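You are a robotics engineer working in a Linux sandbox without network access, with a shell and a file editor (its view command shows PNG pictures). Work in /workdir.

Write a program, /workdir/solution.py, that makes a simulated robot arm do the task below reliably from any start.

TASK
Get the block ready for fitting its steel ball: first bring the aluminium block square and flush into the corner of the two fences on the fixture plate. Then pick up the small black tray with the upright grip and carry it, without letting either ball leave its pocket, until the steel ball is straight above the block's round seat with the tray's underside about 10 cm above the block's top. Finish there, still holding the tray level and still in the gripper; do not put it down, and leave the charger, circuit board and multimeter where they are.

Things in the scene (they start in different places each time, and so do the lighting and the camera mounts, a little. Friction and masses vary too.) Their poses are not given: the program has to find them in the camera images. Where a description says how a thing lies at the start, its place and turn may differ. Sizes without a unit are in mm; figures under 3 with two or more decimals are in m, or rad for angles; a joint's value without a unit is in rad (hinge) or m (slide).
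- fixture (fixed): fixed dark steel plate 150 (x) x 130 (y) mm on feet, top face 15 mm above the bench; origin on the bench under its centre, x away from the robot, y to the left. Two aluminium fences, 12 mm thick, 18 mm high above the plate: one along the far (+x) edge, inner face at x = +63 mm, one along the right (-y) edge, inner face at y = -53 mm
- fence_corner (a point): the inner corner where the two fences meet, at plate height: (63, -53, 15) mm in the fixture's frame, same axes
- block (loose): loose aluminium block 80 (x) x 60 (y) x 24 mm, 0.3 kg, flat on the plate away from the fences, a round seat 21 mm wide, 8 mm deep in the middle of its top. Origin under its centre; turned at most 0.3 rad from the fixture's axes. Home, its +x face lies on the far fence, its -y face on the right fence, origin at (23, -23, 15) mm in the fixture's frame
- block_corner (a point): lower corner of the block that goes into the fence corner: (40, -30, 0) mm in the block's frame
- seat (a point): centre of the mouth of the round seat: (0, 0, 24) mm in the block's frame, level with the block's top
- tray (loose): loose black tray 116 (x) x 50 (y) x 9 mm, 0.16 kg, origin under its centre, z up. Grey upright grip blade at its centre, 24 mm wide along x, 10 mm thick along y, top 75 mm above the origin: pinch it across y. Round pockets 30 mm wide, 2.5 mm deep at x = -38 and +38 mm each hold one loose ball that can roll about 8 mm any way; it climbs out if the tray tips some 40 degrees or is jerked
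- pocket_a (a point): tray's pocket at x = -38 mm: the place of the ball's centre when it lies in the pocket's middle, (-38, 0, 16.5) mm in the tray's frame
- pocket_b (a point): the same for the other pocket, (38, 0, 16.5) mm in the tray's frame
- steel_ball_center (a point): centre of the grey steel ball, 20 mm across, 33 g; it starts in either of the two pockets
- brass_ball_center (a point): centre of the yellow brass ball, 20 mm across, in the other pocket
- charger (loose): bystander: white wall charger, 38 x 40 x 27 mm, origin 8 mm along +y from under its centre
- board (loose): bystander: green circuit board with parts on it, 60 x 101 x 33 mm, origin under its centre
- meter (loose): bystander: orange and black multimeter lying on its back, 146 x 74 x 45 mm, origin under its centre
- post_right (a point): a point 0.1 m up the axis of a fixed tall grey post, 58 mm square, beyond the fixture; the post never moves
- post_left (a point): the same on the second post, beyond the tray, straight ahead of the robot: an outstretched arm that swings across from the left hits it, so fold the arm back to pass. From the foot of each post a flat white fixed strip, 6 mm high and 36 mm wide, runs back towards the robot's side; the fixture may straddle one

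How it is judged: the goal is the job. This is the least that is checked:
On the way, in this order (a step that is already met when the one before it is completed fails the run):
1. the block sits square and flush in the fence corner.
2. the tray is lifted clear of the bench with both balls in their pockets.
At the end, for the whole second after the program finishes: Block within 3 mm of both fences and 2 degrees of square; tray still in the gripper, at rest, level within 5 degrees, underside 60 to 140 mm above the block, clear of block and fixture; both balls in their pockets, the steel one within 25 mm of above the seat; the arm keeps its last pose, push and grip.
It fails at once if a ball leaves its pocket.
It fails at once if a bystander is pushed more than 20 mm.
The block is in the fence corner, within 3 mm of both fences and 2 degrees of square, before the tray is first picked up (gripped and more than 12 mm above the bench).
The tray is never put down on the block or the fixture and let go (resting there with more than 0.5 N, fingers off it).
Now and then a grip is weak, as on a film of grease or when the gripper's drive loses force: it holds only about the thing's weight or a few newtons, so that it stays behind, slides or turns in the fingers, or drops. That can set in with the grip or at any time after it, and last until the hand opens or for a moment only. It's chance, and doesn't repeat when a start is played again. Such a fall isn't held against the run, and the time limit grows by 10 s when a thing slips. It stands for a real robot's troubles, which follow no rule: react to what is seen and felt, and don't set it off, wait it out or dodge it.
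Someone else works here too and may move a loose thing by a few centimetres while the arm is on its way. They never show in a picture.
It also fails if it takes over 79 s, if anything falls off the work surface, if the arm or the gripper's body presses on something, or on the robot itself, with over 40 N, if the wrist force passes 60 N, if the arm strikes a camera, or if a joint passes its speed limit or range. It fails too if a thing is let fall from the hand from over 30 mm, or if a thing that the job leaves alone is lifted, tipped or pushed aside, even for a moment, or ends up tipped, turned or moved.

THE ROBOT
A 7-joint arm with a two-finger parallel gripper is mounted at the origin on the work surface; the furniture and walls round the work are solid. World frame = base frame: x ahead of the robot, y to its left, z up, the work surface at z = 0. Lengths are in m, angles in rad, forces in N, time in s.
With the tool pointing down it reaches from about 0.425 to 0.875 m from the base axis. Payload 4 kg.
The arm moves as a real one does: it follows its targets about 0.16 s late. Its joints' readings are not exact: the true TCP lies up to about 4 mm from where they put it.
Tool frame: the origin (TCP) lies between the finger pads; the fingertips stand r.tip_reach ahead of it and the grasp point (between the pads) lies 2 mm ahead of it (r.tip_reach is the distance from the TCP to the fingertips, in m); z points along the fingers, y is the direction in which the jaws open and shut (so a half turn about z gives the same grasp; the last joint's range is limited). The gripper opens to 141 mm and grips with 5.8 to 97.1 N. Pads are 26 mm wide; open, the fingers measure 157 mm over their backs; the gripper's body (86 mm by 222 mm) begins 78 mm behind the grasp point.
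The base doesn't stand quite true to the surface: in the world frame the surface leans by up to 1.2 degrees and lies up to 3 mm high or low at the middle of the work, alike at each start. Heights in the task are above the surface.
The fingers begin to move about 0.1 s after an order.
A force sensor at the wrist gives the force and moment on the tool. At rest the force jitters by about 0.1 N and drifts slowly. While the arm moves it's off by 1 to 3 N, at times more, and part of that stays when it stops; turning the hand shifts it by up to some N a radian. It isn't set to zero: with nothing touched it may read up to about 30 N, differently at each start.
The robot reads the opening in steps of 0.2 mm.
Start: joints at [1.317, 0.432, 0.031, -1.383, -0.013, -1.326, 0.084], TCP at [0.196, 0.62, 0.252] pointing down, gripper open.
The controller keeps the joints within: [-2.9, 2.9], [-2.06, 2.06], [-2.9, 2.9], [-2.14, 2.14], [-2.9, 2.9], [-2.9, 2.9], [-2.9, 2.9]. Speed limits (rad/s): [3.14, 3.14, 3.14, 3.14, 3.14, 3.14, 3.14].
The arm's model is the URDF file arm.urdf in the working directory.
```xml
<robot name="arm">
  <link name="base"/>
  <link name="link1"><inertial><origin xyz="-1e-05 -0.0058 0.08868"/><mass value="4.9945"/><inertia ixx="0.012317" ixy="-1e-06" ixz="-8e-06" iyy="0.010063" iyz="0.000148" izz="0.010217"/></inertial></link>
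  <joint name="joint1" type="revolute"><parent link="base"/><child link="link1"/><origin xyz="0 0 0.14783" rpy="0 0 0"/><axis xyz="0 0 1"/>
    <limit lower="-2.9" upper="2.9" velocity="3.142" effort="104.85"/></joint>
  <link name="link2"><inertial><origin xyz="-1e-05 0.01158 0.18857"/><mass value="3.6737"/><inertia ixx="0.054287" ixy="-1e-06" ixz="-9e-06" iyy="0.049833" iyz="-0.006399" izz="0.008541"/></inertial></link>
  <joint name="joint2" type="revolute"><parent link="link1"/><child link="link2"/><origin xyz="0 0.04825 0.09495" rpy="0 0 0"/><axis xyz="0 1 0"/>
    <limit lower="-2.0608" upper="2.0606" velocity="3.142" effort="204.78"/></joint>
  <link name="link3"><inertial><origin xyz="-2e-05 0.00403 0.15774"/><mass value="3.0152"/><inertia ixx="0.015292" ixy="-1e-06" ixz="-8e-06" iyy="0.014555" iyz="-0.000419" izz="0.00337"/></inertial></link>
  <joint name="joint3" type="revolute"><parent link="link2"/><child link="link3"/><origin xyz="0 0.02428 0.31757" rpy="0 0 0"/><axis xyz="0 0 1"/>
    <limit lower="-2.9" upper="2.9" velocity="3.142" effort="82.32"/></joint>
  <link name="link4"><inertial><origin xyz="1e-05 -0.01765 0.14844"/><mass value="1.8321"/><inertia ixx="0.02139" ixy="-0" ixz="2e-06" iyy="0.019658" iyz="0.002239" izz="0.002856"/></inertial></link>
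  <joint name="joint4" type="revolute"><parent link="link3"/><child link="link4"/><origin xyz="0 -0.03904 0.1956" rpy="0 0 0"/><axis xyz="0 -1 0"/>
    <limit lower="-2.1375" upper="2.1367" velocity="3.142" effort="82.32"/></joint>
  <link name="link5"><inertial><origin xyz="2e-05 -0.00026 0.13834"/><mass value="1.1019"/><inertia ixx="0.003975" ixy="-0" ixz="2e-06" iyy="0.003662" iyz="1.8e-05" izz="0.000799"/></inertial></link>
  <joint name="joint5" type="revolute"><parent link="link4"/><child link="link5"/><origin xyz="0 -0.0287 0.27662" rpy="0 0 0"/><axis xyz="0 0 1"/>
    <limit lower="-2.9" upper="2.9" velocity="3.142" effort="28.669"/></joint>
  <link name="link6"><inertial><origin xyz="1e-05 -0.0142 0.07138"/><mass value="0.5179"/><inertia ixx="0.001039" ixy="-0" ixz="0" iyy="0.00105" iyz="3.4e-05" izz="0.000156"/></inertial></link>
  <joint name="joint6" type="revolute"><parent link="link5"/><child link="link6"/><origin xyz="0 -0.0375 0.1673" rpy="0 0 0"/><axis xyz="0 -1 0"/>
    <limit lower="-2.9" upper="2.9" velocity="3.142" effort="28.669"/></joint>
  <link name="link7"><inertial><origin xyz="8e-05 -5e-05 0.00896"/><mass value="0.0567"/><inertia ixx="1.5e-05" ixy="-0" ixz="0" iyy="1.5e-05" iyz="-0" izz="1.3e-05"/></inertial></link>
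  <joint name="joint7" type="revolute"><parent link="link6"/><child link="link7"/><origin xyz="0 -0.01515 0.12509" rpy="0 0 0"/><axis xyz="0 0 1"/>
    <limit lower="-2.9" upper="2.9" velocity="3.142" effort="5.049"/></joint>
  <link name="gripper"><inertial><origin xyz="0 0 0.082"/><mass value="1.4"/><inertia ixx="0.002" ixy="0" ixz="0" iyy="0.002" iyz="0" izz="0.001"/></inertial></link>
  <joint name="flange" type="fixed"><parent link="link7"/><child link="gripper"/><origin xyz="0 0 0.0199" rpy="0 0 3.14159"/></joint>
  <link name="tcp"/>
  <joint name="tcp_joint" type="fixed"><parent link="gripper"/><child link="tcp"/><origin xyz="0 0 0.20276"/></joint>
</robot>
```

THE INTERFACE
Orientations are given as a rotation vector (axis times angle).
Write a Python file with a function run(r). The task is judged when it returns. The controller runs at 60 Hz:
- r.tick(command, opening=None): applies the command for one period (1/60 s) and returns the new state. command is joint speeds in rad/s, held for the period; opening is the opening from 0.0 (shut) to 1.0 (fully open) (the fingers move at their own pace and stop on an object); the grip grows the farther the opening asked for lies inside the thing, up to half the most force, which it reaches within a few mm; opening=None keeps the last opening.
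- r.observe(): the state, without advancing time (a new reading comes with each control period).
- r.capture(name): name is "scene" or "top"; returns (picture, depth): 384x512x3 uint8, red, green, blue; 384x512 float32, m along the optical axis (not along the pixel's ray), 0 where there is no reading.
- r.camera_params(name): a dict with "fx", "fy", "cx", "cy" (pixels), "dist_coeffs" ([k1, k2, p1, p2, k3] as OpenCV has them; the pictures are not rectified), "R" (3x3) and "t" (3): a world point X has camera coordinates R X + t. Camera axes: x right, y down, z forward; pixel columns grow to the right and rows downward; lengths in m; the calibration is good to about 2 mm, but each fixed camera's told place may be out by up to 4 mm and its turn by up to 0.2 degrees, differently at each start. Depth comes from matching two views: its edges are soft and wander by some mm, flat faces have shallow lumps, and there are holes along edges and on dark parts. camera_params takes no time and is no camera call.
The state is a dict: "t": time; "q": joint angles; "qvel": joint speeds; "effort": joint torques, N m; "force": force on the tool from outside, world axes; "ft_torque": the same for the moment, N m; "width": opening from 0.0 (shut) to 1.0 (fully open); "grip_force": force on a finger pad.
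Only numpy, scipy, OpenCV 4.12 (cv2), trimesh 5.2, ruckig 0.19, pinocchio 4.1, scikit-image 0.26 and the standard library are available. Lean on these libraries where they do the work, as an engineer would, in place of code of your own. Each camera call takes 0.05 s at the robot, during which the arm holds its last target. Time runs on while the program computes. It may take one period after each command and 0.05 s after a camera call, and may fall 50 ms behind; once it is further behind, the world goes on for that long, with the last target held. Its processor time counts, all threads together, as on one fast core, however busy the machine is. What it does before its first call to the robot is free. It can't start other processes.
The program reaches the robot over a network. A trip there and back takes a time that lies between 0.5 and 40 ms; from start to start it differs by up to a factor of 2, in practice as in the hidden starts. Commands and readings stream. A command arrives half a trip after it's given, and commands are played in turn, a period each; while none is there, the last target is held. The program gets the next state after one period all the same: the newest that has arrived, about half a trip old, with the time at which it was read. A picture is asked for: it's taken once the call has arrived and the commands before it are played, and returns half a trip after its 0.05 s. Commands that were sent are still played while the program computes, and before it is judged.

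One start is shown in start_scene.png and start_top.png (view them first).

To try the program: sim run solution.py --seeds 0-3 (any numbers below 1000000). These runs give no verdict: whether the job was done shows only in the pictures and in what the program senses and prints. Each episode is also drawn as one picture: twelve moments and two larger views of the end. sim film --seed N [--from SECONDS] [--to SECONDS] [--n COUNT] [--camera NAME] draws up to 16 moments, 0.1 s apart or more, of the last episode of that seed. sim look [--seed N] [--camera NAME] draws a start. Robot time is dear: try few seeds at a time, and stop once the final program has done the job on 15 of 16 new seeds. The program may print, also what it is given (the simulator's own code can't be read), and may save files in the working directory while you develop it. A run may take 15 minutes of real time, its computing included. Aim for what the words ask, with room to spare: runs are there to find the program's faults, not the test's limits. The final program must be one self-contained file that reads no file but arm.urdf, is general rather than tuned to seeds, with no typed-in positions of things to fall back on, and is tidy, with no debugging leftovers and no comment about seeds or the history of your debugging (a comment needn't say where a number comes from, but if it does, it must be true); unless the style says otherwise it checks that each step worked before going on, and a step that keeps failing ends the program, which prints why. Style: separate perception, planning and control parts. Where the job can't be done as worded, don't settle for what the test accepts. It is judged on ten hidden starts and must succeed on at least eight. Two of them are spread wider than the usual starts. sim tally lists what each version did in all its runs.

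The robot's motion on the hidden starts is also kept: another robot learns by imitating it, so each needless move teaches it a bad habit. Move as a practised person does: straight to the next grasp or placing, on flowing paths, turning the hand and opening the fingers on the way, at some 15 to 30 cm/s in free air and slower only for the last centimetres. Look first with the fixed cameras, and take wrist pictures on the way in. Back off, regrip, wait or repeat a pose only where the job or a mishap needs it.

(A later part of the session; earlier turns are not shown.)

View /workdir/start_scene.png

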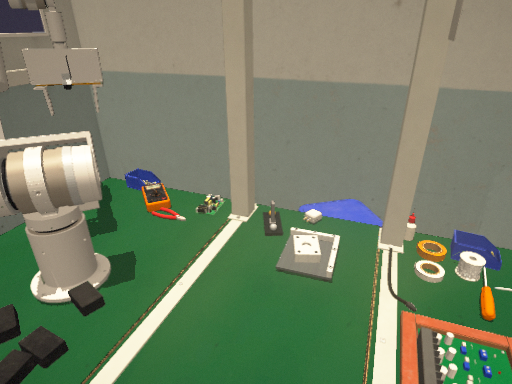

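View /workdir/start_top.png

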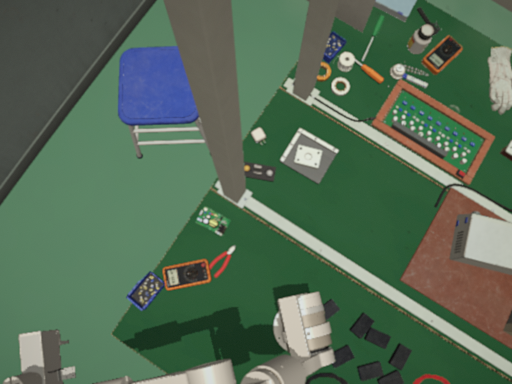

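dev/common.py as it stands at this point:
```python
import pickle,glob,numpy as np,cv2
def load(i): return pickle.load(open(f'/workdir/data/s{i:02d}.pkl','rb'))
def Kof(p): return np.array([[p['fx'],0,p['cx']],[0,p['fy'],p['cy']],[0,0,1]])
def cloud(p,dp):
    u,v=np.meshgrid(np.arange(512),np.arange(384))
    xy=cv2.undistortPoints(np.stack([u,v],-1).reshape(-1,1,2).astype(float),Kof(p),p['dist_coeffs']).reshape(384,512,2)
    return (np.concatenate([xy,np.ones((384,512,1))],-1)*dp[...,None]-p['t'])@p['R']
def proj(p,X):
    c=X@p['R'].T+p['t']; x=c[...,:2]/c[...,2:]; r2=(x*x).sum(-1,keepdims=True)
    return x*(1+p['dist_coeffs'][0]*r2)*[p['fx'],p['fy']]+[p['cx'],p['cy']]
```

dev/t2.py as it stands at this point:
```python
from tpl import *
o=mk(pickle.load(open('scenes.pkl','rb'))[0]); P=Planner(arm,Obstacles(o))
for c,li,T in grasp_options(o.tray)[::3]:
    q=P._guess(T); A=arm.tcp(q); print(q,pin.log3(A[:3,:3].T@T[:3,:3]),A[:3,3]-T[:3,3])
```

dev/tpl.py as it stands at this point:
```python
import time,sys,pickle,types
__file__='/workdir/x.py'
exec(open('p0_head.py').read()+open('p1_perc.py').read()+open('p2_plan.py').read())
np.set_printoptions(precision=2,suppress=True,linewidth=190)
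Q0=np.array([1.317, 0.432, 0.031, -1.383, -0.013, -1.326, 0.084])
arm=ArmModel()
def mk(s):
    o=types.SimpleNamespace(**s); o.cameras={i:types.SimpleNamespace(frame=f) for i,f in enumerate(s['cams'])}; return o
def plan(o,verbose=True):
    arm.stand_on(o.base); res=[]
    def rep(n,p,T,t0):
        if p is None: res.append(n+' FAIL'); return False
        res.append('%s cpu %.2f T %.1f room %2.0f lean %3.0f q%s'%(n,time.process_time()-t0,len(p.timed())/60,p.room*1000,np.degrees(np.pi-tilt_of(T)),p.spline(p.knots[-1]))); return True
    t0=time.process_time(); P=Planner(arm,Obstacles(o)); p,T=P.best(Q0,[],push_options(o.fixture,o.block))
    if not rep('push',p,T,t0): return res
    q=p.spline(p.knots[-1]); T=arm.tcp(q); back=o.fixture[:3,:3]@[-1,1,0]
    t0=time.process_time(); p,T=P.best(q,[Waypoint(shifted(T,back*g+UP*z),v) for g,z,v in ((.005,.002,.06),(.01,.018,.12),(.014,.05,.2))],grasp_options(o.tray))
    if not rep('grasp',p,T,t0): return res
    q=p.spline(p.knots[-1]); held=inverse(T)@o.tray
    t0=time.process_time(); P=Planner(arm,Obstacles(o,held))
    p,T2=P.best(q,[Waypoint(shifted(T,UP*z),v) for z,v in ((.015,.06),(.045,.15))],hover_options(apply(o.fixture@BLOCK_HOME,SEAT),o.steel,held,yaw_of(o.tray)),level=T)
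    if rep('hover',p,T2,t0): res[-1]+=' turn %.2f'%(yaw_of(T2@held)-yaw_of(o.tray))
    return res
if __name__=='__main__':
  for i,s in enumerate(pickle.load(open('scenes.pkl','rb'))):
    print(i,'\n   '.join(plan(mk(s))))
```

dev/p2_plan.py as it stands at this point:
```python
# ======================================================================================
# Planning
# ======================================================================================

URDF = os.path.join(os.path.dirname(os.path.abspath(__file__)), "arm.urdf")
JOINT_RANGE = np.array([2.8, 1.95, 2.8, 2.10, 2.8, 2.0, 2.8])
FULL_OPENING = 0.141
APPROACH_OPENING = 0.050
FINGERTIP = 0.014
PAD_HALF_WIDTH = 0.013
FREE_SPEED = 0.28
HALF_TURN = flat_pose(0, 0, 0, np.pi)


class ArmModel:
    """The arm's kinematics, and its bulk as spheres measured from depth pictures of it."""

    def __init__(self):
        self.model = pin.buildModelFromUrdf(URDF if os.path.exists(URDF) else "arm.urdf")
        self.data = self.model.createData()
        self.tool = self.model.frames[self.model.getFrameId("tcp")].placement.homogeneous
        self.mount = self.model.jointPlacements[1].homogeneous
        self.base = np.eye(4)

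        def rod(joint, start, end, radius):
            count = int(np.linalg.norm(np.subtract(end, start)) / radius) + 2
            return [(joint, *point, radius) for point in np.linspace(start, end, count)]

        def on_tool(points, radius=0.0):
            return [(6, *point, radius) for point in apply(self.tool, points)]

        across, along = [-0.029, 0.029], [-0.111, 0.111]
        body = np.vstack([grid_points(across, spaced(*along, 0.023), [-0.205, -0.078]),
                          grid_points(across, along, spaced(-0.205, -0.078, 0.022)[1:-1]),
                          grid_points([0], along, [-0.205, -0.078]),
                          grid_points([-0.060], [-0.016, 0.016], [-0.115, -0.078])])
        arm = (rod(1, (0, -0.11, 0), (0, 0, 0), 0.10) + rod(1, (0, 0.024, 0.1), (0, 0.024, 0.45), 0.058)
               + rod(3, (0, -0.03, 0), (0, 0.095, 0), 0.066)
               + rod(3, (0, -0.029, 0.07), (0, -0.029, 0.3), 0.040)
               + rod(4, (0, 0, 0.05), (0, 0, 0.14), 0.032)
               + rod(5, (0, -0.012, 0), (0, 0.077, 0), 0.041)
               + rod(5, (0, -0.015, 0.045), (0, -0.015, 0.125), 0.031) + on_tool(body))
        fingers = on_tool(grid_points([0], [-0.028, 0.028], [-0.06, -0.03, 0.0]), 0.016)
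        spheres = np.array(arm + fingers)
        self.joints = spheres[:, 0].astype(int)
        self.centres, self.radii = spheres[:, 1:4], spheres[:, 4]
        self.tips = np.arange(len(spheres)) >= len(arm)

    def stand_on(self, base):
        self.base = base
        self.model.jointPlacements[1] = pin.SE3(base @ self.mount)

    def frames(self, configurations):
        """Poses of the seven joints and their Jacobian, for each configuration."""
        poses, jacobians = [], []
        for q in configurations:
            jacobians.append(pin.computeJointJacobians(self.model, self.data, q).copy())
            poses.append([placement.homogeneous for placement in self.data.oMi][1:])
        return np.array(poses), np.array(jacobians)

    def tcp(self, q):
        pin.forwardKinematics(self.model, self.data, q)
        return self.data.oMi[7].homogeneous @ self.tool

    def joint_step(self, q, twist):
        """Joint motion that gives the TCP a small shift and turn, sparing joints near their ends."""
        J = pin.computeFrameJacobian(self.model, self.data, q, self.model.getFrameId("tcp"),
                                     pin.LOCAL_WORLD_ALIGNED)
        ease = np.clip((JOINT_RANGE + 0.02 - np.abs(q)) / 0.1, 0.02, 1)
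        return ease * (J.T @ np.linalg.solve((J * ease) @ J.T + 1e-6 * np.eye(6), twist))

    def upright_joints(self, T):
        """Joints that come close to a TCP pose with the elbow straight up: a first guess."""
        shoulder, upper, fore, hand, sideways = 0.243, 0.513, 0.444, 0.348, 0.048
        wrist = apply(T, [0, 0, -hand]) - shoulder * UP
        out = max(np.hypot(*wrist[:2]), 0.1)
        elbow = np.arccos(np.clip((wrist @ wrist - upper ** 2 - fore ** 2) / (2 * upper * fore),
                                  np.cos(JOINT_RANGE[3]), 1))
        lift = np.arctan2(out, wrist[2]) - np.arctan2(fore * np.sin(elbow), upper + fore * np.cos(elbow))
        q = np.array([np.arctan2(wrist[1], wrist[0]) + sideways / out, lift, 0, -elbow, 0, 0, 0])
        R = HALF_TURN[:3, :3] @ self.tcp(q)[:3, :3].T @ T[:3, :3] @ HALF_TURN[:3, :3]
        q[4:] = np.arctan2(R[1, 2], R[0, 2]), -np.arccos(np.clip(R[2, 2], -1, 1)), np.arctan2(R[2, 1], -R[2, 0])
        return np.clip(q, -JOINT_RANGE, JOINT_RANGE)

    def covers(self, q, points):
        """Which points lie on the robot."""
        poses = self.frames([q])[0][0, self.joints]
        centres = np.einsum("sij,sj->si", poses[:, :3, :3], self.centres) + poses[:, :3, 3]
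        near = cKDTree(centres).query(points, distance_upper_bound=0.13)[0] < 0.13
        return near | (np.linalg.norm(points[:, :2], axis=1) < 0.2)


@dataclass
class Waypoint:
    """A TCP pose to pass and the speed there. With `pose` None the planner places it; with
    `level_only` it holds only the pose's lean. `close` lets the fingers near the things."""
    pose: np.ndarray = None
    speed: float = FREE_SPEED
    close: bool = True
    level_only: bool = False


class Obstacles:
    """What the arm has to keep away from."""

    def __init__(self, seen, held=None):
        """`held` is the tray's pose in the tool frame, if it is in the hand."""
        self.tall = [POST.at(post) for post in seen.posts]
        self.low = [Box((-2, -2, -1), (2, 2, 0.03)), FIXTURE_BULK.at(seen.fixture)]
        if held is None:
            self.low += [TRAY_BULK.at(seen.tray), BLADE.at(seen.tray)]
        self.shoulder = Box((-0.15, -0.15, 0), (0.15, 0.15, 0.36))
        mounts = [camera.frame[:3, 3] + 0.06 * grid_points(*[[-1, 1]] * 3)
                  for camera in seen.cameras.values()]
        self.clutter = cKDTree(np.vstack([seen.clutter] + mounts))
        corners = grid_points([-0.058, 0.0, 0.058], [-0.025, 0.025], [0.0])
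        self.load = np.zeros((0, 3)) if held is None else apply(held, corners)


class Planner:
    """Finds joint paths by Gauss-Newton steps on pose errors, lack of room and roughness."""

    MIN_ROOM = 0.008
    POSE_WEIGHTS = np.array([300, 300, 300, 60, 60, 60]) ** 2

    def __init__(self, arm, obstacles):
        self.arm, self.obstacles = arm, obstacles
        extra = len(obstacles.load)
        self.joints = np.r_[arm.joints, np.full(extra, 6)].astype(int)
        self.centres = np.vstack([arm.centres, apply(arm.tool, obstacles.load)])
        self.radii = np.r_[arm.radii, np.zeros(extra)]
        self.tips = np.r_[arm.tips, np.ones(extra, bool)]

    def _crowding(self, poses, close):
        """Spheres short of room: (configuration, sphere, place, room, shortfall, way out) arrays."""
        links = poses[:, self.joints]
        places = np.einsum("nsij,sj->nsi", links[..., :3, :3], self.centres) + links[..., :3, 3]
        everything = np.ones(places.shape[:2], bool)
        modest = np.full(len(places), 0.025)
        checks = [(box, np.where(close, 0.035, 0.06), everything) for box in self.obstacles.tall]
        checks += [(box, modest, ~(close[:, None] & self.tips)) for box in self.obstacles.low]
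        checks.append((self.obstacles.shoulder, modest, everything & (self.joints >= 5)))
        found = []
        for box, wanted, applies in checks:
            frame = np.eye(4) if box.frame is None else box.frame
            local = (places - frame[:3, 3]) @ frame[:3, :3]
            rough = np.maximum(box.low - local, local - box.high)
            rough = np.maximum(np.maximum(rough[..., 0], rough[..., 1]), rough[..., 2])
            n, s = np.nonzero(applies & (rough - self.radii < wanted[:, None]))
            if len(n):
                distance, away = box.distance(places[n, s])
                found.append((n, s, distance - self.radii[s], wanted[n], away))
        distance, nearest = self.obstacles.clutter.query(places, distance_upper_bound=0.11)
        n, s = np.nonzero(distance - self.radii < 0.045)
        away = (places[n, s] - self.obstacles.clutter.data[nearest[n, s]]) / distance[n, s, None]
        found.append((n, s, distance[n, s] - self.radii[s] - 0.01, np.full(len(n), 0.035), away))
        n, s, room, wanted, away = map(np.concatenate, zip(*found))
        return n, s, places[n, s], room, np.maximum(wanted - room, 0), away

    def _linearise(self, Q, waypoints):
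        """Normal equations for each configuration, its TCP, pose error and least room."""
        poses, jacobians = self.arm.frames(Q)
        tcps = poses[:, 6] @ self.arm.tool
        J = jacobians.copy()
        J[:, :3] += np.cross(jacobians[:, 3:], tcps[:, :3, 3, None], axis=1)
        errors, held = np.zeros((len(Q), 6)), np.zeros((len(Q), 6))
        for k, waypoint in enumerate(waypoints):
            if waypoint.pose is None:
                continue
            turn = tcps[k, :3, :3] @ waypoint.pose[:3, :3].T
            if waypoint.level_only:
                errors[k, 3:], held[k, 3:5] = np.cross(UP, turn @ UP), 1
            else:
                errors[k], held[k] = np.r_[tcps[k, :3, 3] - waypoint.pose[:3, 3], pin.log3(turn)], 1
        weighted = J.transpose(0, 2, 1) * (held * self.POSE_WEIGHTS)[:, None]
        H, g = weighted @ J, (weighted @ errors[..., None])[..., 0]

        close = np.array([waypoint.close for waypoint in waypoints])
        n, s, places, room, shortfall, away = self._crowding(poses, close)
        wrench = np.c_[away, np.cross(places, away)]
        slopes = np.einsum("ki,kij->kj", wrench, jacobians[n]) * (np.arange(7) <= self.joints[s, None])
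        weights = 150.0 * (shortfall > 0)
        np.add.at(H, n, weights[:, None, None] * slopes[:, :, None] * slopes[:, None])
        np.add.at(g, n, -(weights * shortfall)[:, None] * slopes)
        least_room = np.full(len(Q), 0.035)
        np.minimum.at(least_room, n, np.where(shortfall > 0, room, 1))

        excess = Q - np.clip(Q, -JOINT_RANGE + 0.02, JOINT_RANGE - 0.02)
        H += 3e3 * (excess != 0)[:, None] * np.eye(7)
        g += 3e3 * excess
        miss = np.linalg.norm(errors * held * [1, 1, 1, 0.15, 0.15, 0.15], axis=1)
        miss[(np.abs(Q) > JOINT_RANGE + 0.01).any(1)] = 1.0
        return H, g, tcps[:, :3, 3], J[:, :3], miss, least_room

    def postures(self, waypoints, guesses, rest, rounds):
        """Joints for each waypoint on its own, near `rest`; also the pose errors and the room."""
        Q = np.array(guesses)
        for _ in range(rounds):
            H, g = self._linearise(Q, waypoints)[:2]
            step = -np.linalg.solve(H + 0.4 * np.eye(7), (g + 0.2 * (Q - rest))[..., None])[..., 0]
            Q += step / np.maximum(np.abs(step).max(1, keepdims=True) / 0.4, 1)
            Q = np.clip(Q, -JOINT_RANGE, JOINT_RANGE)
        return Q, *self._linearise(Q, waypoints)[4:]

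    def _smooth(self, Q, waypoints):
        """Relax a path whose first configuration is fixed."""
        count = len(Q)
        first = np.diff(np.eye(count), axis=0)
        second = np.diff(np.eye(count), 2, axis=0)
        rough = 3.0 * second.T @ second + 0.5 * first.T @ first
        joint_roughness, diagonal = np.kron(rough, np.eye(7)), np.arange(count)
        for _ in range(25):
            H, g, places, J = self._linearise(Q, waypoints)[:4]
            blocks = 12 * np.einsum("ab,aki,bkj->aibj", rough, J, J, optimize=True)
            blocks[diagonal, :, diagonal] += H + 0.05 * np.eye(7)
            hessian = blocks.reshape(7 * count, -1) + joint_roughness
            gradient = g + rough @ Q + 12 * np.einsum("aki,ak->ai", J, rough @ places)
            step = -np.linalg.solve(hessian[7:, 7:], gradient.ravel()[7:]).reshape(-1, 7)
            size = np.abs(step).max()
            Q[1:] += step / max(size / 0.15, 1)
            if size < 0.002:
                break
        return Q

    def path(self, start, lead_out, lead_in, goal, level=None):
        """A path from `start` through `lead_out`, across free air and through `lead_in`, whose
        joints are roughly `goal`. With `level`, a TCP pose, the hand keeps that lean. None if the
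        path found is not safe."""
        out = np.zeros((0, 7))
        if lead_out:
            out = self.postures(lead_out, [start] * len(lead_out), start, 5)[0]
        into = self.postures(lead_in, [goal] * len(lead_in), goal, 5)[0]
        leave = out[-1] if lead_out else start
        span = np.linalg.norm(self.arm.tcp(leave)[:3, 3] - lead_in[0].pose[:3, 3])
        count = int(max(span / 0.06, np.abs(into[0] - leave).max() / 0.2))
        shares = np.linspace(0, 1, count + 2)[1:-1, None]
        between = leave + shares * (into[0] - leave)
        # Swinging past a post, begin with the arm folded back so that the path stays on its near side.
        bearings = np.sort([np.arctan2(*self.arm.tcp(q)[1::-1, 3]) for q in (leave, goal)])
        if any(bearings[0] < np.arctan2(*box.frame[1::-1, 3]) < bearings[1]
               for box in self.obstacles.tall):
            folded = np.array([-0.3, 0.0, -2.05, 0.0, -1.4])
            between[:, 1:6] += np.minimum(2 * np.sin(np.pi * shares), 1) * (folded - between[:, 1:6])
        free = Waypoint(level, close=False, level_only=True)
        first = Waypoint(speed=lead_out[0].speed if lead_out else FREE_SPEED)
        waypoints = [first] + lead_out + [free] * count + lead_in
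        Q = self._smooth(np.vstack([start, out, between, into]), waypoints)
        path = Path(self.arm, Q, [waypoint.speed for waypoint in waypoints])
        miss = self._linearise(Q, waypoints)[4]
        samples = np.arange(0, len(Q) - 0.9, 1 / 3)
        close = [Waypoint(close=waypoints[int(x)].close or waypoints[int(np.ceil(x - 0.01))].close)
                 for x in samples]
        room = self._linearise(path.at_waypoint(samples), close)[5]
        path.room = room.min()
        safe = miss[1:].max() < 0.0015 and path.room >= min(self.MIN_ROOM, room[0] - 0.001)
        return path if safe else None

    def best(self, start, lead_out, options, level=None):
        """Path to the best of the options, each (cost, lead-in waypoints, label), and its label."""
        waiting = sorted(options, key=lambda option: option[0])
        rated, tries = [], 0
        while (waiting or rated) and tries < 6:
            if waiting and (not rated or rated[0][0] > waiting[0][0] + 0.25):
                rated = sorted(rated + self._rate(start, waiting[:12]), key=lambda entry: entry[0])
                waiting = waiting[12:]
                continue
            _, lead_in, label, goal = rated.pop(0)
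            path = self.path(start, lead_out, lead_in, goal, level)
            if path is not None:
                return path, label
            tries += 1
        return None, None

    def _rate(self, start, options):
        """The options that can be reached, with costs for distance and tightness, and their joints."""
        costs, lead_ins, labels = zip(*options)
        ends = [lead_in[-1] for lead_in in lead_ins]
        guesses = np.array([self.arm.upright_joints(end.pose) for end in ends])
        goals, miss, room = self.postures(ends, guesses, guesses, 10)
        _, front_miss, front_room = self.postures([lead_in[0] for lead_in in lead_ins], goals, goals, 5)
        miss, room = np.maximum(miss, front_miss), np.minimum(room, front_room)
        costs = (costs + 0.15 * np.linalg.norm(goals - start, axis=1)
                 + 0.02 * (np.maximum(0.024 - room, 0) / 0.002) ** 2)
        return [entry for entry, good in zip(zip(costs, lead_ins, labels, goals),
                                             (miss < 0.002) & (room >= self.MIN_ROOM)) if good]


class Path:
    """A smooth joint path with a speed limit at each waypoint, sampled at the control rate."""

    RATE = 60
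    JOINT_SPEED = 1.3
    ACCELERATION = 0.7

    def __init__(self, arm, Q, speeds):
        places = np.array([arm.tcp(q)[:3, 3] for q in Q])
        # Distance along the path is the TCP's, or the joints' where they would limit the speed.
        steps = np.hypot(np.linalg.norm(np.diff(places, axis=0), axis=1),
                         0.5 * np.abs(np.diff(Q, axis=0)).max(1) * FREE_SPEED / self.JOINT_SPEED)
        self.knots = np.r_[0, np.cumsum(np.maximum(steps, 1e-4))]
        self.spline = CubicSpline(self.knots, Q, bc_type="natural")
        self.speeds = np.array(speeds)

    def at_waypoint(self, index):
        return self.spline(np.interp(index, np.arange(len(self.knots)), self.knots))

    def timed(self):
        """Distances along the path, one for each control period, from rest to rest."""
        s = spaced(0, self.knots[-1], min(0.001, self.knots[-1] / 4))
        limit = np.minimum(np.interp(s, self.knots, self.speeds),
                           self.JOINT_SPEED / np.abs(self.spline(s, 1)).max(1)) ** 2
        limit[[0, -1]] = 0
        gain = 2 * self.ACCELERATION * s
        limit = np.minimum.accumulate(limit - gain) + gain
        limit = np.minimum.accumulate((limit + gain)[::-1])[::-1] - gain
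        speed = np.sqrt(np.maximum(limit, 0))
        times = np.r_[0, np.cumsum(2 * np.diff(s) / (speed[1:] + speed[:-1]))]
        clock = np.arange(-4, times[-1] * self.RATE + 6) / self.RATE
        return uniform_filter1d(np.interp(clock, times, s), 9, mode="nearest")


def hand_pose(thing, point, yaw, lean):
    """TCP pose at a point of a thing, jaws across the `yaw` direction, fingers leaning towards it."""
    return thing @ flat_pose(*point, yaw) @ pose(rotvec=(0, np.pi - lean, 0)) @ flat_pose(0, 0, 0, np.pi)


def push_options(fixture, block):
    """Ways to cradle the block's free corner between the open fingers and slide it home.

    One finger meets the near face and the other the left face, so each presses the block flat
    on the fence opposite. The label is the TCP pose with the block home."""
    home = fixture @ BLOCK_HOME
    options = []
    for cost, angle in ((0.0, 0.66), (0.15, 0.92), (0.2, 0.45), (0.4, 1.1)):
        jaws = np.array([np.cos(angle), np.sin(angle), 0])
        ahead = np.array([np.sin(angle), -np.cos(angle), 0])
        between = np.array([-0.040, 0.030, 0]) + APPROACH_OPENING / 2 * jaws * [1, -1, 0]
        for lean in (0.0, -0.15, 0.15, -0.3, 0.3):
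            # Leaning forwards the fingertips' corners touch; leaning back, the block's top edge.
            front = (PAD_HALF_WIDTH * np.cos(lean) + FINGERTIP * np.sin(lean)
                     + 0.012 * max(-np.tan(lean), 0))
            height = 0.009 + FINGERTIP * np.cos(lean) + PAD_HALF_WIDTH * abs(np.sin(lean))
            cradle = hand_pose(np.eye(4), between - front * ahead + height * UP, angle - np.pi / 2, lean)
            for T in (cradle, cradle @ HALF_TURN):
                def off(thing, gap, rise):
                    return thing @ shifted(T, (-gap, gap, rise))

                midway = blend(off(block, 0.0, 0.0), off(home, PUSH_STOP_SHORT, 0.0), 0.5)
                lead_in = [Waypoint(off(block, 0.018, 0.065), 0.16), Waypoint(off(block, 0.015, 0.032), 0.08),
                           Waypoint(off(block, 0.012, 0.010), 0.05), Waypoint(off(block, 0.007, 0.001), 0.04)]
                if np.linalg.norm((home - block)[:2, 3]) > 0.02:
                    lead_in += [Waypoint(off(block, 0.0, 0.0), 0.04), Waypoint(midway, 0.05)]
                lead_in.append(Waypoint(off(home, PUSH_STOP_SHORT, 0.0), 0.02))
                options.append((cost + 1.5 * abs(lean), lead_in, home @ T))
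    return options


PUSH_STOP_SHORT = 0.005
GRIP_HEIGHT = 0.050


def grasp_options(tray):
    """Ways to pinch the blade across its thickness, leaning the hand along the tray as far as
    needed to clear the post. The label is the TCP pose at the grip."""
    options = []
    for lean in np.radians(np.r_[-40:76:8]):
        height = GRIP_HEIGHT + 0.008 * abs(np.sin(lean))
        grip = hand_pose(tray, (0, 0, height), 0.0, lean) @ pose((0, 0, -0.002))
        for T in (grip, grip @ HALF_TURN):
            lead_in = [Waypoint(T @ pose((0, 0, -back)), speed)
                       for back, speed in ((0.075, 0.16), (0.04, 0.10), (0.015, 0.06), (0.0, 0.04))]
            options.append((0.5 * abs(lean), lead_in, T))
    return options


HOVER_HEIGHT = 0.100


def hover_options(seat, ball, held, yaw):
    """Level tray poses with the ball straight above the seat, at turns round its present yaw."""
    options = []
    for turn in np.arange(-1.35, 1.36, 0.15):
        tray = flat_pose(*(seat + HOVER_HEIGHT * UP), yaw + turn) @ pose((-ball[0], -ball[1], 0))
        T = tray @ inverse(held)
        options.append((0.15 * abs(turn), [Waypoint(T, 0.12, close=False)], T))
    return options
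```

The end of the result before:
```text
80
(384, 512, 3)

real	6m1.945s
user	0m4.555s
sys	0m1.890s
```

```bash
cd /workdir/dev; cat > t4.py <<'E'
from tpl import *
from common import load,Kof,proj
import glob
d=load(1); p=d['top_p']; K=Kof(p); und=lambda im:cv2.undistort(im,K,p['dist_coeffs'])
ref=und(d['top'][0][0][...,::-1].copy()); sift=cv2.SIFT_create(contrastThreshold=0.02)
up=lambda im:cv2.resize(im,None,fx=2,fy=2,interpolation=cv2.INTER_CUBIC)
mask=np.zeros((768,1024),np.uint8); mask[:,400:]=255; mask[330:,:]=255
k0,d0=sift.detectAndCompute(up(ref),mask)
p0=dict(p); p0['dist_coeffs']=np.zeros(5)
xs=np.arange(0.75,0.25,-0.002); ys=np.arange(0.05,-0.55,-0.002)
G=np.stack([*np.meshgrid(xs,ys,indexing='ij'),np.full((len(xs),len(ys)),0.008)],-1); uv=proj(p0,G)
T=[];res=[]
for f in sorted(glob.glob('../data/look/*.png')):
    im=und(cv2.imread(f)); k1,d1=sift.detectAndCompute(up(im),None)
    m=[a for a,b in cv2.BFMatcher().knnMatch(d0,d1,k=2) if a.distance<0.75*b.distance]
    H,_=cv2.findHomography(np.float32([k0[a.queryIdx].pt for a in m])/2,np.float32([k1[a.trainIdx].pt for a in m])/2,cv2.RANSAC,1.0)
    w=cv2.perspectiveTransform(uv.reshape(-1,1,2),H).reshape(uv.shape).astype(np.float32)
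    o=cv2.remap(im,w[...,0],w[...,1],cv2.INTER_CUBIC); T.append(cv2.resize(o,None,fx=.64,fy=.64,interpolation=cv2.INTER_AREA))
    c=o.astype(np.float32); g=(c[...,1]-np.maximum(c[...,0],c[...,2]))/(c[...,1]+5); lev=np.median(c[...,1][g>0.3])
    E=np.dstack([((g<0.2)&(c[...,1]<0.9*lev)),g>0.2,(c[...,2]-c[...,0]>0.4*c[...,2]+10)&(c[...,2]>c[...,1])]).astype(np.float32); best=(-9,)
    off=np.arange(-38,39)*-0.002; cells=grid_points(off,off,[0]).reshape(77,77,3)
    for yaw in np.arange(-.6,1.6,.04):
        L=apply(flat_pose(0,0,0,-yaw),cells)[...,:2]; fa,ri=TRAY_SHAPE.patch(0.009,L); ba=np.hypot(np.abs(L[...,0])-.038,L[...,1])<0.01
        _,s,_,(j,i)=cv2.minMaxLoc(cv2.matchTemplate(E,np.dstack([fa/fa.sum()-ri/ri.sum(),ri/ri.sum()-fa/fa.sum(),2*ba/ba.sum()]).astype(np.float32),cv2.TM_CCORR))
        best=max(best,(s,xs[i+38],ys[j+38],yaw))
    res.append((int(f[-7:-4]),*best))
cv2.imwrite('a.png',np.vstack([np.hstack(T[k:k+10]) for k in range(0,80,10)]))
pickle.dump(res,open('looks.pkl','wb'))
S=pickle.load(open('scenes.pkl','rb'))
for k,(seed,s,x,y,yaw) in enumerate(res):
    o=mk(S[1]); o.tray=flat_pose(x,y,0,yaw); o.fixture=flat_pose(.45,-.4,0,.5); arm.stand_on(o.base); P=Planner(arm,Obstacles(o))
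    opts=grasp_options(o.tray); r=P._rate(np.array([-.3,.55,-.3,-1.8,.25,-.8,-.3]),opts); post=max(o.posts,key=lambda p:p[1,3])
    b=min(r,key=lambda e:e[0]) if r else None
    print(seed,'%.2f'%s,'%.3f %.3f %.2f'%(x,y,yaw),(inverse(o.tray)@post)[:2,3]*100,'NONE' if not r else '%.2f lean %.0f'%(b[0],np.degrees(np.arcsin((inverse(o.tray)@b[2])[0,2]))))
E
OMP_NUM_THREADS=1 python t4.py
```

View /workdir/dev/a.png

```text
100 2.29 0.518 -0.118 1.12 [7.98 7.98] 0.36 lean 16
101 2.25 0.558 -0.122 0.76 [ 2.04 13.33] 0.65 lean 48
102 2.85 0.442 -0.168 0.72 [13.26  9.21] 0.23 lean 8
103 2.59 0.516 -0.106 0.40 [ 0.46 10.08] NONE
104 2.85 0.448 -0.180 0.48 [10.71 13.44] 0.20 lean 8
105 2.79 0.528 -0.216 0.40 [ 3.64 20.68] 0.09 lean 0
106 2.87 0.440 -0.142 0.52 [10.05  9.3 ] 0.35 lean 16
107 2.53 0.510 -0.102 0.32 [0.1  9.52] NONE
108 2.74 0.464 -0.124 0.60 [7.76 8.34] 0.32 lean 16
109 2.73 0.548 -0.196 0.64 [ 5.65 18.81] 0.11 lean 0
110 2.43 0.526 -0.114 0.72 [ 3.38 10.69] 0.59 lean 40
111 2.83 0.516 -0.214 0.60 [ 8.55 18.7 ] 0.11 lean 0
112 2.83 0.466 -0.162 0.56 [ 9.27 11.97] 0.31 lean 16
113 2.83 0.448 -0.122 0.48 [8.03 8.29] 0.35 lean 16
114 2.03 0.516 -0.114 1.12 [7.71 7.63] 0.36 lean 16
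115 2.69 0.484 -0.122 0.68 [6.72 8.79] 0.32 lean 16
116 2.73 0.558 -0.162 0.56 [ 1.48 16.85] 0.18 lean 8
117 2.83 0.530 -0.200 0.52 [ 5.12 18.81] 0.10 lean 0
118 2.04 0.526 -0.082 0.64 [0.61 8.36] 1.50 lean 48
119 2.67 0.418 -0.156 0.92 [15.32  3.75] 0.27 lean 8
120 2.67 0.386 -0.222 0.44 [17.56 15.01] 0.12 lean 0
121 2.72 0.462 -0.252 -0.08 [-0.03 24.14] 0.07 lean 0
122 2.75 0.534 -0.152 0.32 [-0.61 15.02] 0.85 lean -40
123 2.41 0.496 -0.098 0.52 [3.   8.27] 1.53 lean 32
124 2.78 0.482 -0.186 0.00 [-0.1  17.46] 0.05 lean 0
125 2.72 0.498 -0.126 0.32 [ 1.99 11.42] 1.78 lean 32
126 2.03 0.480 -0.088 0.40 [3.07 7.02] NONE
127 2.77 0.512 -0.216 0.44 [ 5.91 19.84] 0.09 lean 0
128 2.89 0.398 -0.206 0.76 [19.42  8.39] 0.15 lean 0
129 2.82 0.566 -0.226 0.56 [ 4.2 22.7] 0.11 lean 0
130 2.72 0.538 -0.216 0.72 [ 9.21 19.15] 0.13 lean 0
131 2.77 0.454 -0.132 0.56 [8.69 8.79] 0.33 lean 16
132 2.86 0.478 -0.246 0.52 [11.92 20.21] 0.11 lean 0
133 2.80 0.422 -0.192 0.48 [13.57 13.3 ] 0.21 lean 8
134 2.39 0.482 -0.106 0.68 [5.87 7.42] 0.60 lean 24
135 2.74 0.506 -0.118 0.40 [ 1.85 10.8 ] NONE
136 2.78 0.506 -0.134 0.68 [ 5.76 11.11] 0.43 lean 24
137 2.79 0.434 -0.266 0.40 [14.24 21.62] 0.11 lean 0
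138 2.77 0.492 -0.140 0.60 [ 6.35 11.24] 0.31 lean 16
139 2.78 0.550 -0.150 0.48 [ 0.28 15.48] 0.63 lean 8
140 2.26 0.524 -0.102 0.68 [2.35 9.75] 0.64 lean 40
141 2.89 0.484 -0.126 0.24 [ 2.43 11.21] NONE
142 2.77 0.544 -0.214 0.60 [ 6.24 20.28] 0.11 lean 0
143 2.80 0.390 -0.268 0.44 [19.16 19.34] 0.13 lean 0
144 2.72 0.400 -0.294 0.16 [12.5  26.61] 0.10 lean 0
145 2.80 0.452 -0.192 0.36 [ 9.07 15.89] 0.18 lean 8
146 2.40 0.482 -0.102 0.56 [4.73 7.73] 1.15 lean 24
147 2.86 0.542 -0.154 0.24 [-2.54 15.31] 0.49 lean -24
148 2.89 0.458 -0.206 0.00 [ 2.3  19.46] 0.06 lean 0
149 2.82 0.530 -0.250 0.36 [ 3.82 24.06] 0.09 lean 0
150 2.82 0.452 -0.158 0.56 [10.24 10.89] 0.32 lean 16
151 2.62 0.520 -0.146 0.52 [ 3.3  13.62] 0.57 lean 32
152 2.86 0.452 -0.198 0.32 [ 8.62 16.81] 0.08 lean 0
153 2.86 0.420 -0.204 0.16 [ 9.09 18.05] 0.08 lean 0
154 2.86 0.530 -0.184 0.60 [ 5.7  17.02] 0.11 lean 0
155 2.80 0.390 -0.202 0.64 [18.68  9.86] 0.14 lean 0
156 2.89 0.418 -0.182 0.28 [10.77 14.66] 0.20 lean 8
157 2.12 0.520 -0.094 0.68 [2.16 8.88] 0.79 lean 48
158 2.78 0.430 -0.190 0.52 [13.3  12.97] 0.21 lean 8
159 2.79 0.430 -0.166 0.52 [12.11 10.89] 0.21 lean 8
160 2.87 0.450 -0.172 0.12 [ 5.   15.58] 0.31 lean 16
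161 2.75 0.524 -0.212 0.32 [ 2.23 20.4 ] 0.08 lean 0
162 2.84 0.490 -0.142 0.64 [ 7.08 11.02] 0.31 lean 16
163 2.80 0.466 -0.176 0.44 [ 8.37 14.26] 0.19 lean 8
164 2.20 0.536 -0.100 0.96 [4.1  9.59] 0.55 lean 32
165 2.69 0.420 -0.212 0.56 [15.82 13.76] 0.12 lean 0
166 1.43 0.328 -0.298 0.44 [26.05 19.42] 0.15 lean 0
167 2.10 0.510 -0.108 0.76 [4.55 9.  ] 0.53 lean 32
168 2.78 0.500 -0.150 0.52 [ 5.24 12.98] 0.42 lean 24
169 2.46 0.502 -0.112 1.00 [7.33 7.21] 0.35 lean 16
170 2.81 0.438 -0.144 0.84 [12.74  5.65] 0.36 lean 16
171 2.79 0.520 -0.200 0.08 [-2.38 19.12] 0.06 lean 0
172 2.79 0.504 -0.234 0.24 [ 3.05 22.17] 0.08 lean 0
173 2.83 0.460 -0.134 0.52 [7.91 9.6 ] 0.32 lean 16
174 2.64 0.548 -0.148 0.76 [ 4.55 14.52] 0.47 lean 24
175 2.61 0.496 -0.116 0.88 [7.11 7.83] 0.34 lean 16
176 2.87 0.518 -0.166 0.56 [ 5.08 15.07] 0.42 lean 24
177 2.83 0.530 -0.198 0.28 [ 0.45 19.29] 0.08 lean 0
178 2.85 0.528 -0.190 0.68 [ 7.58 16.85] 0.12 lean 0
179 2.81 0.460 -0.166 0.64 [10.92 11.15] 0.21 lean 8
```

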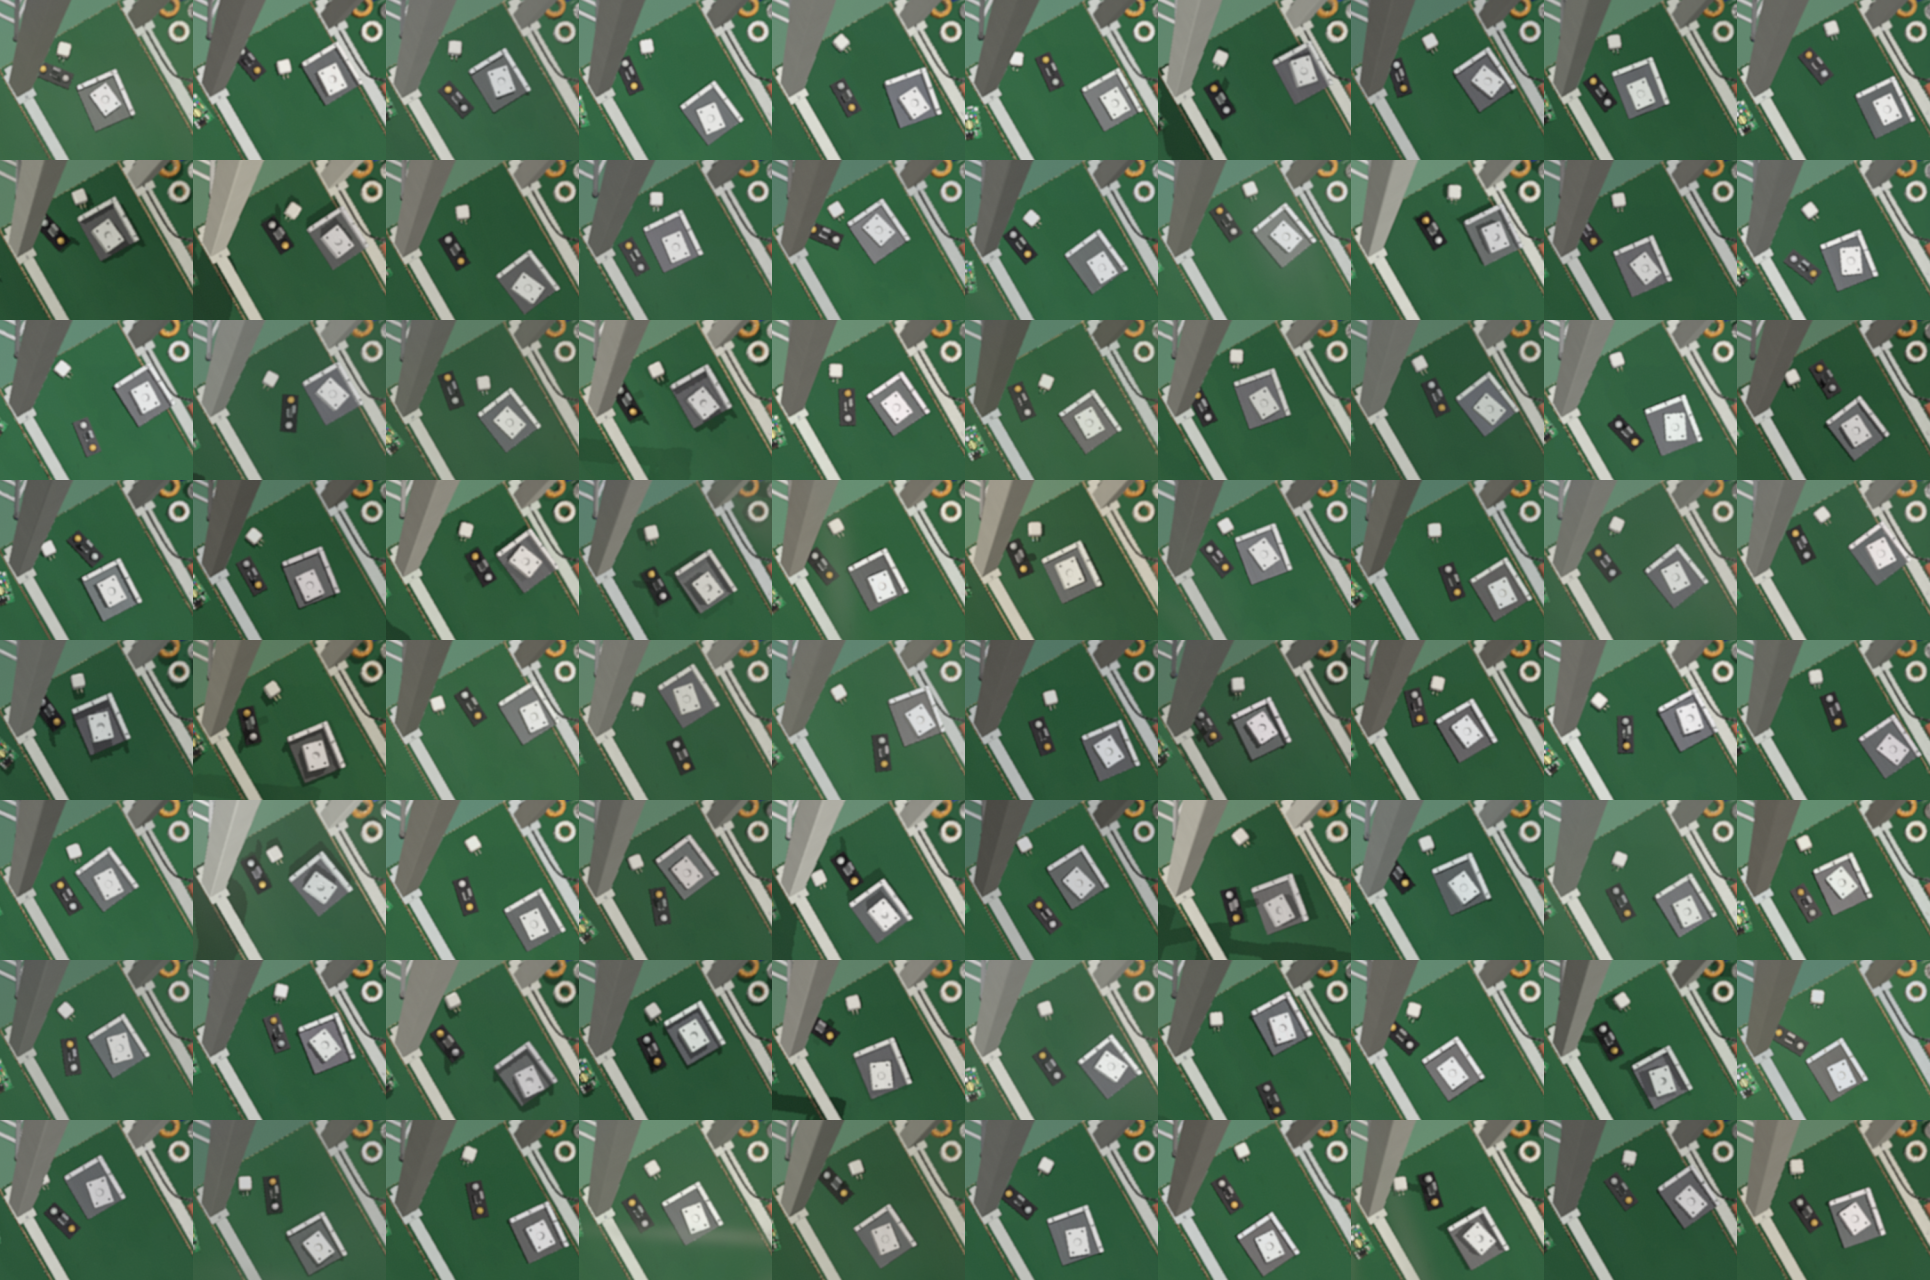

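```bash
cd /workdir/dev; cat > p3_ctl.py <<'E'
# ======================================================================================
# Control
# ======================================================================================

class Controller:
    """Streams joint targets and watches the wrist force."""

    BUMP = 12.0
    LAG_TICKS = 11

    def __init__(self, robot, arm):
        self.robot, self.arm = robot, arm
        self.state = robot.observe()
        self.q = np.array(self.state["q"])
        self.opening = FULL_OPENING
        self.force = self.idle_force = np.array(self.state["force"])
        self.trail = deque([self.q], maxlen=2 * self.LAG_TICKS)

    @property
    def width(self):
        return self.state["width"] * FULL_OPENING

    @property
    def load(self):
        """Force on the hand, less what the sensor reads when nothing is touched."""
        return self.force - self.idle_force

    def target(self):
        return self.arm.tcp(self.q)

    def measured(self):
        return self.arm.tcp(np.array(self.state["q"]))

    def tick(self, q=None, tare=False):
        q = self.q if q is None else q
        speed = np.clip((q - self.q) * RATE, -2.0, 2.0)
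        self.state = self.robot.tick(speed, self.opening / FULL_OPENING)
        self.q = self.q + speed / RATE
        self.trail.append(self.q)
        self.force = self.force + 0.4 * (self.state["force"] - self.force)
        if tare:
            self.idle_force = self.idle_force + 0.05 * self.load

    def glide(self, velocity):
        """Move the TCP for one period without turning it."""
        self.tick(self.q + self.arm.joint_step(self.q, np.r_[velocity, 0, 0, 0] / RATE))

    def settle(self, limit=0.6):
        """Hold the target until the arm has caught up with it."""
        for k in range(int(limit * RATE)):
            self.tick()
            if k >= self.LAG_TICKS and np.abs(self.state["qvel"]).max() < 0.01:
                break

    def follow(self, path, watch=None, touch_from=np.inf, touch=BUMP):
        """Follow a path; returns "done", "stopped", "touched" or "bumped".

        `watch` gets the waypoint number reached and may return True to brake on the path.
        From waypoint `touch_from` on contact is expected, and a force of `touch` ends the move."""
        distances = path.timed()
        progress, pace, braking = 0.0, 1.0, False
        while progress < len(distances) - 1 and pace > 0:
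            progress += pace
            distance = np.interp(progress, np.arange(len(distances)), distances)
            reached = path.waypoint_at(distance)
            self.tick(path.spline(distance), tare=reached < touch_from)
            force = np.linalg.norm(self.load)
            if reached >= touch_from and force > touch:
                return "touched"
            if force > self.BUMP and reached > path.clear_from:
                self._recoil()
                return "bumped"
            braking = braking or (watch is not None and watch(reached))
            pace -= braking / (0.25 * RATE)
        return "stopped" if braking else "done"

    def _recoil(self):
        """Take the target back along its trail to before the contact."""
        for q in list(self.trail)[::-3]:
            self.tick(q)
        self.settle()

    def press(self, directions, force, travel):
        """Push along each direction until it is resisted with the force; False if it never is."""
        origin, firm = self.target()[:3, 3], 0
        for _ in range(5 * RATE):
            resistance = -directions @ self.load
            firm = firm + 1 if (resistance > 0.7 * force).all() else 0
            if firm >= 6:
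                return True
            if np.linalg.norm(self.target()[:3, 3] - origin) > travel:
                break
            self.glide(np.clip(0.0009 * (force - resistance), -0.01, 0.01) @ directions)
        return False

    def close(self, thickness):
        """Close on a thing, gently over the last millimetres; True if it is then gripped."""
        while self.opening > 0:
            self.opening = max(self.opening - (0.1 if self.opening > thickness + 0.016 else 0.06) / RATE, 0)
            if self.opening < thickness - 0.008:
                self.opening = 0.0
            self.tick()
        for _ in range(RATE // 2):
            if self.state["grip_force"] > 30:
                break
            self.tick()
        return abs(self.width - thickness) < 0.003

    def open(self):
        self.opening = APPROACH_OPENING
        for _ in range(RATE):
            self.tick()
            if self.width > APPROACH_OPENING - 0.012:
                break


E
cat > p4_task.py <<'E'
# ======================================================================================
# Task
# ======================================================================================

class Task:
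    def __init__(self, robot, arm):
        self.arm = arm
        self.control = Controller(robot, arm)
        self.seen = Perception(robot)

    def run(self):
        control, seen, arm = self.control, self.seen, self.arm
        views = seen.look()
        seen.level(views)
        arm.stand_on(seen.base)
        seen.survey(views, lambda points: arm.covers(control.q, points))
        DBG('survey', self)
        path, home = Planner(arm, Obstacles(seen)).best(control.q, [], push_options(seen.fixture, seen.block))
        control.opening = APPROACH_OPENING
        done = set()
        def watch(k):
            for at in (path.lead_in - 4, path.lead_in):
                if k >= at and at not in done:
                    done.add(at); v = seen.look(); seen.find_block(v); seen.find_tray(v); DBG('pre-push', self)
        print(control.follow(path, watch, path.lead_in + 3, 7.0))
        DBG('path end', self, home)
        print(control.press((seen.fixture[:3, :2] * [1, -1]).T, 10.0, 0.03))
        v = seen.look(); seen.find_block(v); seen.find_tray(v)
        DBG('pressed', self, home)
        T = control.target(); back = seen.fixture[:3, :3] @ [-1, 1, 0]
        out = [Waypoint(shifted(T, back * g + UP * z), v) for g, z, v in ((.006, .001, .06), (.011, .018, .12), (.014, .05, .2))]
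        path, grip = Planner(arm, Obstacles(seen)).best(control.q, out, grasp_options(seen.tray))
        done = set()
        def watch(k):
            for at in (path.lead_in,):
                if k >= at and at not in done:
                    done.add(at); v = seen.look(); seen.find_block(v); seen.find_tray(v); DBG('pre-grasp', self)
        print(control.follow(path, watch))
        print(control.close(0.010))
        v = seen.look(); seen.find_block(v); seen.find_tray(v); DBG('gripped', self, grip)
        held = inverse(grip) @ seen.tray
        path, end = Planner(arm, Obstacles(seen, held)).best(control.q, [Waypoint(shifted(grip, UP * z), v) for z, v in ((.015, .06), (.045, .15))],
              hover_options(apply(seen.fixture @ BLOCK_HOME, SEAT), seen.steel, held, yaw_of(seen.tray)), level=grip)
        path.acceleration = 0.35
        done = set()
        def watch(k):
            for at in (2,):
                if k >= at and at not in done:
                    done.add(at); v = seen.look(); DBG('lifted', self)
        print(control.follow(path, watch))
        control.settle()
        v = seen.look(); seen.find_block(v); DBG('end', self, end)


def run(r):
    arm = ArmModel()
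    try:
        Task(r, arm).run()
    except TaskError as error:
        print(f"Stopped: {error}")
E
python - <<'E'
s=open('p0_head.py').read()
s=s.replace("import os\n","import os\nfrom collections import deque\n")
open('p0_head.py','w').write(s)
s=open('p2_plan.py').read()
s=s.replace("    RATE = 60\n","").replace("self.RATE","RATE").replace("FREE_SPEED = 0.28\n","FREE_SPEED = 0.28\nRATE = 60\n")
s=s.replace("    ACCELERATION = 0.7\n","").replace("self.ACCELERATION","self.acceleration")
s=s.replace("        self.speeds = np.array(speeds)\n","""        self.speeds = np.array(speeds)
        self.acceleration = 0.7

    def waypoint_at(self, distance):
        return np.interp(distance, self.knots, np.arange(len(self.knots)))
""")
s=s.replace("        miss = self._linearise(Q, waypoints)[4]\n","        path.clear_from, path.lead_in = min(len(lead_out), 2), len(Q) - len(lead_in)\n        miss = self._linearise(Q, waypoints)[4]\n")
open('p2_plan.py','w').write(s)
E
cat > dbg.py <<'E'


import pickle, time
np.set_printoptions(precision=1, suppress=True, linewidth=170)
def xyy(T): return np.array([T[0,3]*1000,T[1,3]*1000,np.degrees(yaw_of(T))])
def DBG(tag, task, ref=None):
    s=task.seen; c=task.control
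    g=fence_gaps(s.fixture,s.block)
    print('%.2f'%c.state['t'],tag,'gaps',np.array([g[0]*1e3,g[1]*1e3,np.degrees(g[2])]),'tray',xyy(s.tray),'load',c.load,'w %.1f gf %.0f'%(c.width*1e3,c.state['grip_force']),
       '' if ref is None else ('tgt-ref',s.fixture[:3,:3].T@(c.target()-ref)[:3,3]*1e3,'meas-ref',s.fixture[:3,:3].T@(c.measured()-ref)[:3,3]*1e3))
    LOG['marks'].append((tag,len(LOG['ticks']),len(LOG['shots']),dict(fixture=s.fixture,block=s.block,tray=s.tray,steel=s.steel,base=s.base,posts=s.posts,clutter=s.clutter,cams=[x.frame for x in s.cameras.values()])))
LOG=dict(ticks=[],shots=[],marks=[])
class Spy:
    def __init__(s,r): s.r=r
    def __getattr__(s,n): return getattr(s.r,n)
    def tick(s,c,o=None):
        st=s.r.tick(c,o); LOG['ticks'].append((np.array(c),o,st)); return st
    def capture(s,n):
        a=s.r.observe(); im=s.r.capture(n); LOG['shots'].append((n,len(LOG['ticks']),a,s.r.observe(),im)); return im
_run=run
def run(r):
    try: _run(Spy(r))
    finally:
        LOG['params']={n:r.camera_params(n) for n in TRUST}
        name='%06d'%(int(abs(r.camera_params('scene')['t'][0])*1e7)%1000000); print('log',name)
        pickle.dump(LOG,open('/workdir/data/log_%s.pkl'%name,'wb'))
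E
cat > mk.sh <<'E'
cd /workdir/dev; cat p0_head.py p1_perc.py p2_plan.py p3_ctl.py p4_task.py > ../solution.py; cat ../solution.py dbg.py > ../trial.py
E
sh mk.sh; cd ..; sim run trial.py --seeds 0-1 --film
```

```text
seed 0: stopped at 0.40 s: the program stopped with an error, or used up its computing time (0.4 s, 0.28 s of it while the program computed)
  peaks (forces smoothed over 0.04 s; joint_speed as a share of its limit): {'wrist_N': 0.02, 'joint_speed': 0.0}
  printed:
    Traceback (most recent call last):
      File "/workdir/trial.py", line 1076, in run
        try: _run(Spy(r))
             ~~~~^^^^^^^^
      File "/workdir/trial.py", line 1052, in run
        Task(r, arm).run()
        ~~~~~~~~~~~~~~~~^^
      File "/workdir/trial.py", line 1019, in run
        print(control.follow(path, watch, path.lead_in + 3, 7.0))
              ~~~~~~~~~~~~~~^^^^^^^^^^^^^^^^^^^^^^^^^^^^^^^^^^^^
      File "/workdir/trial.py", line 952, in follow
        pace -= braking / (0.25 * RATE)
                ~~~~~~~~^~~~~~~~~~~~~~~
    TypeError: unsupported operand type(s) for /: 'NoneType' and 'float'
    0.00 survey gaps [44.4 43.4 15.2] tray [ 494.7 -136.    47.9] load [0. 0. 0.] w 141.1 gf 0 
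    log 121501
seed 1: stopped at 0.42 s: the program stopped with an error, or used up its computing time (0.42 s, 0.3 s of it while the program computed)
  peaks (forces smoothed over 0.04 s; joint_speed as a share of its limit): {'wrist_N': 0.02, 'joint_speed': 0.0}
  printed:
    Traceback (most recent call last):
      File "/workdir/trial.py", line 1076, in run
        try: _run(Spy(r))
             ~~~~^^^^^^^^
      File "/workdir/trial.py", line 1052, in run
        Task(r, arm).run()
        ~~~~~~~~~~~~~~~~^^
      File "/workdir/trial.py", line 1019, in run
        print(control.follow(path, watch, path.lead_in + 3, 7.0))
              ~~~~~~~~~~~~~~^^^^^^^^^^^^^^^^^^^^^^^^^^^^^^^^^^^^
      File "/workdir/trial.py", line 952, in follow
        pace -= braking / (0.25 * RATE)
                ~~~~~~~~^~~~~~~~~~~~~~~
    TypeError: unsupported operand type(s) for /: 'NoneType' and 'float'
    0.00 survey gaps [33.6 42.4 -8.8] tray [ 543.6 -113.9   36.2] load [0. 0. 0.] w 141.1 gf 0 
    log 269031
2 run
```

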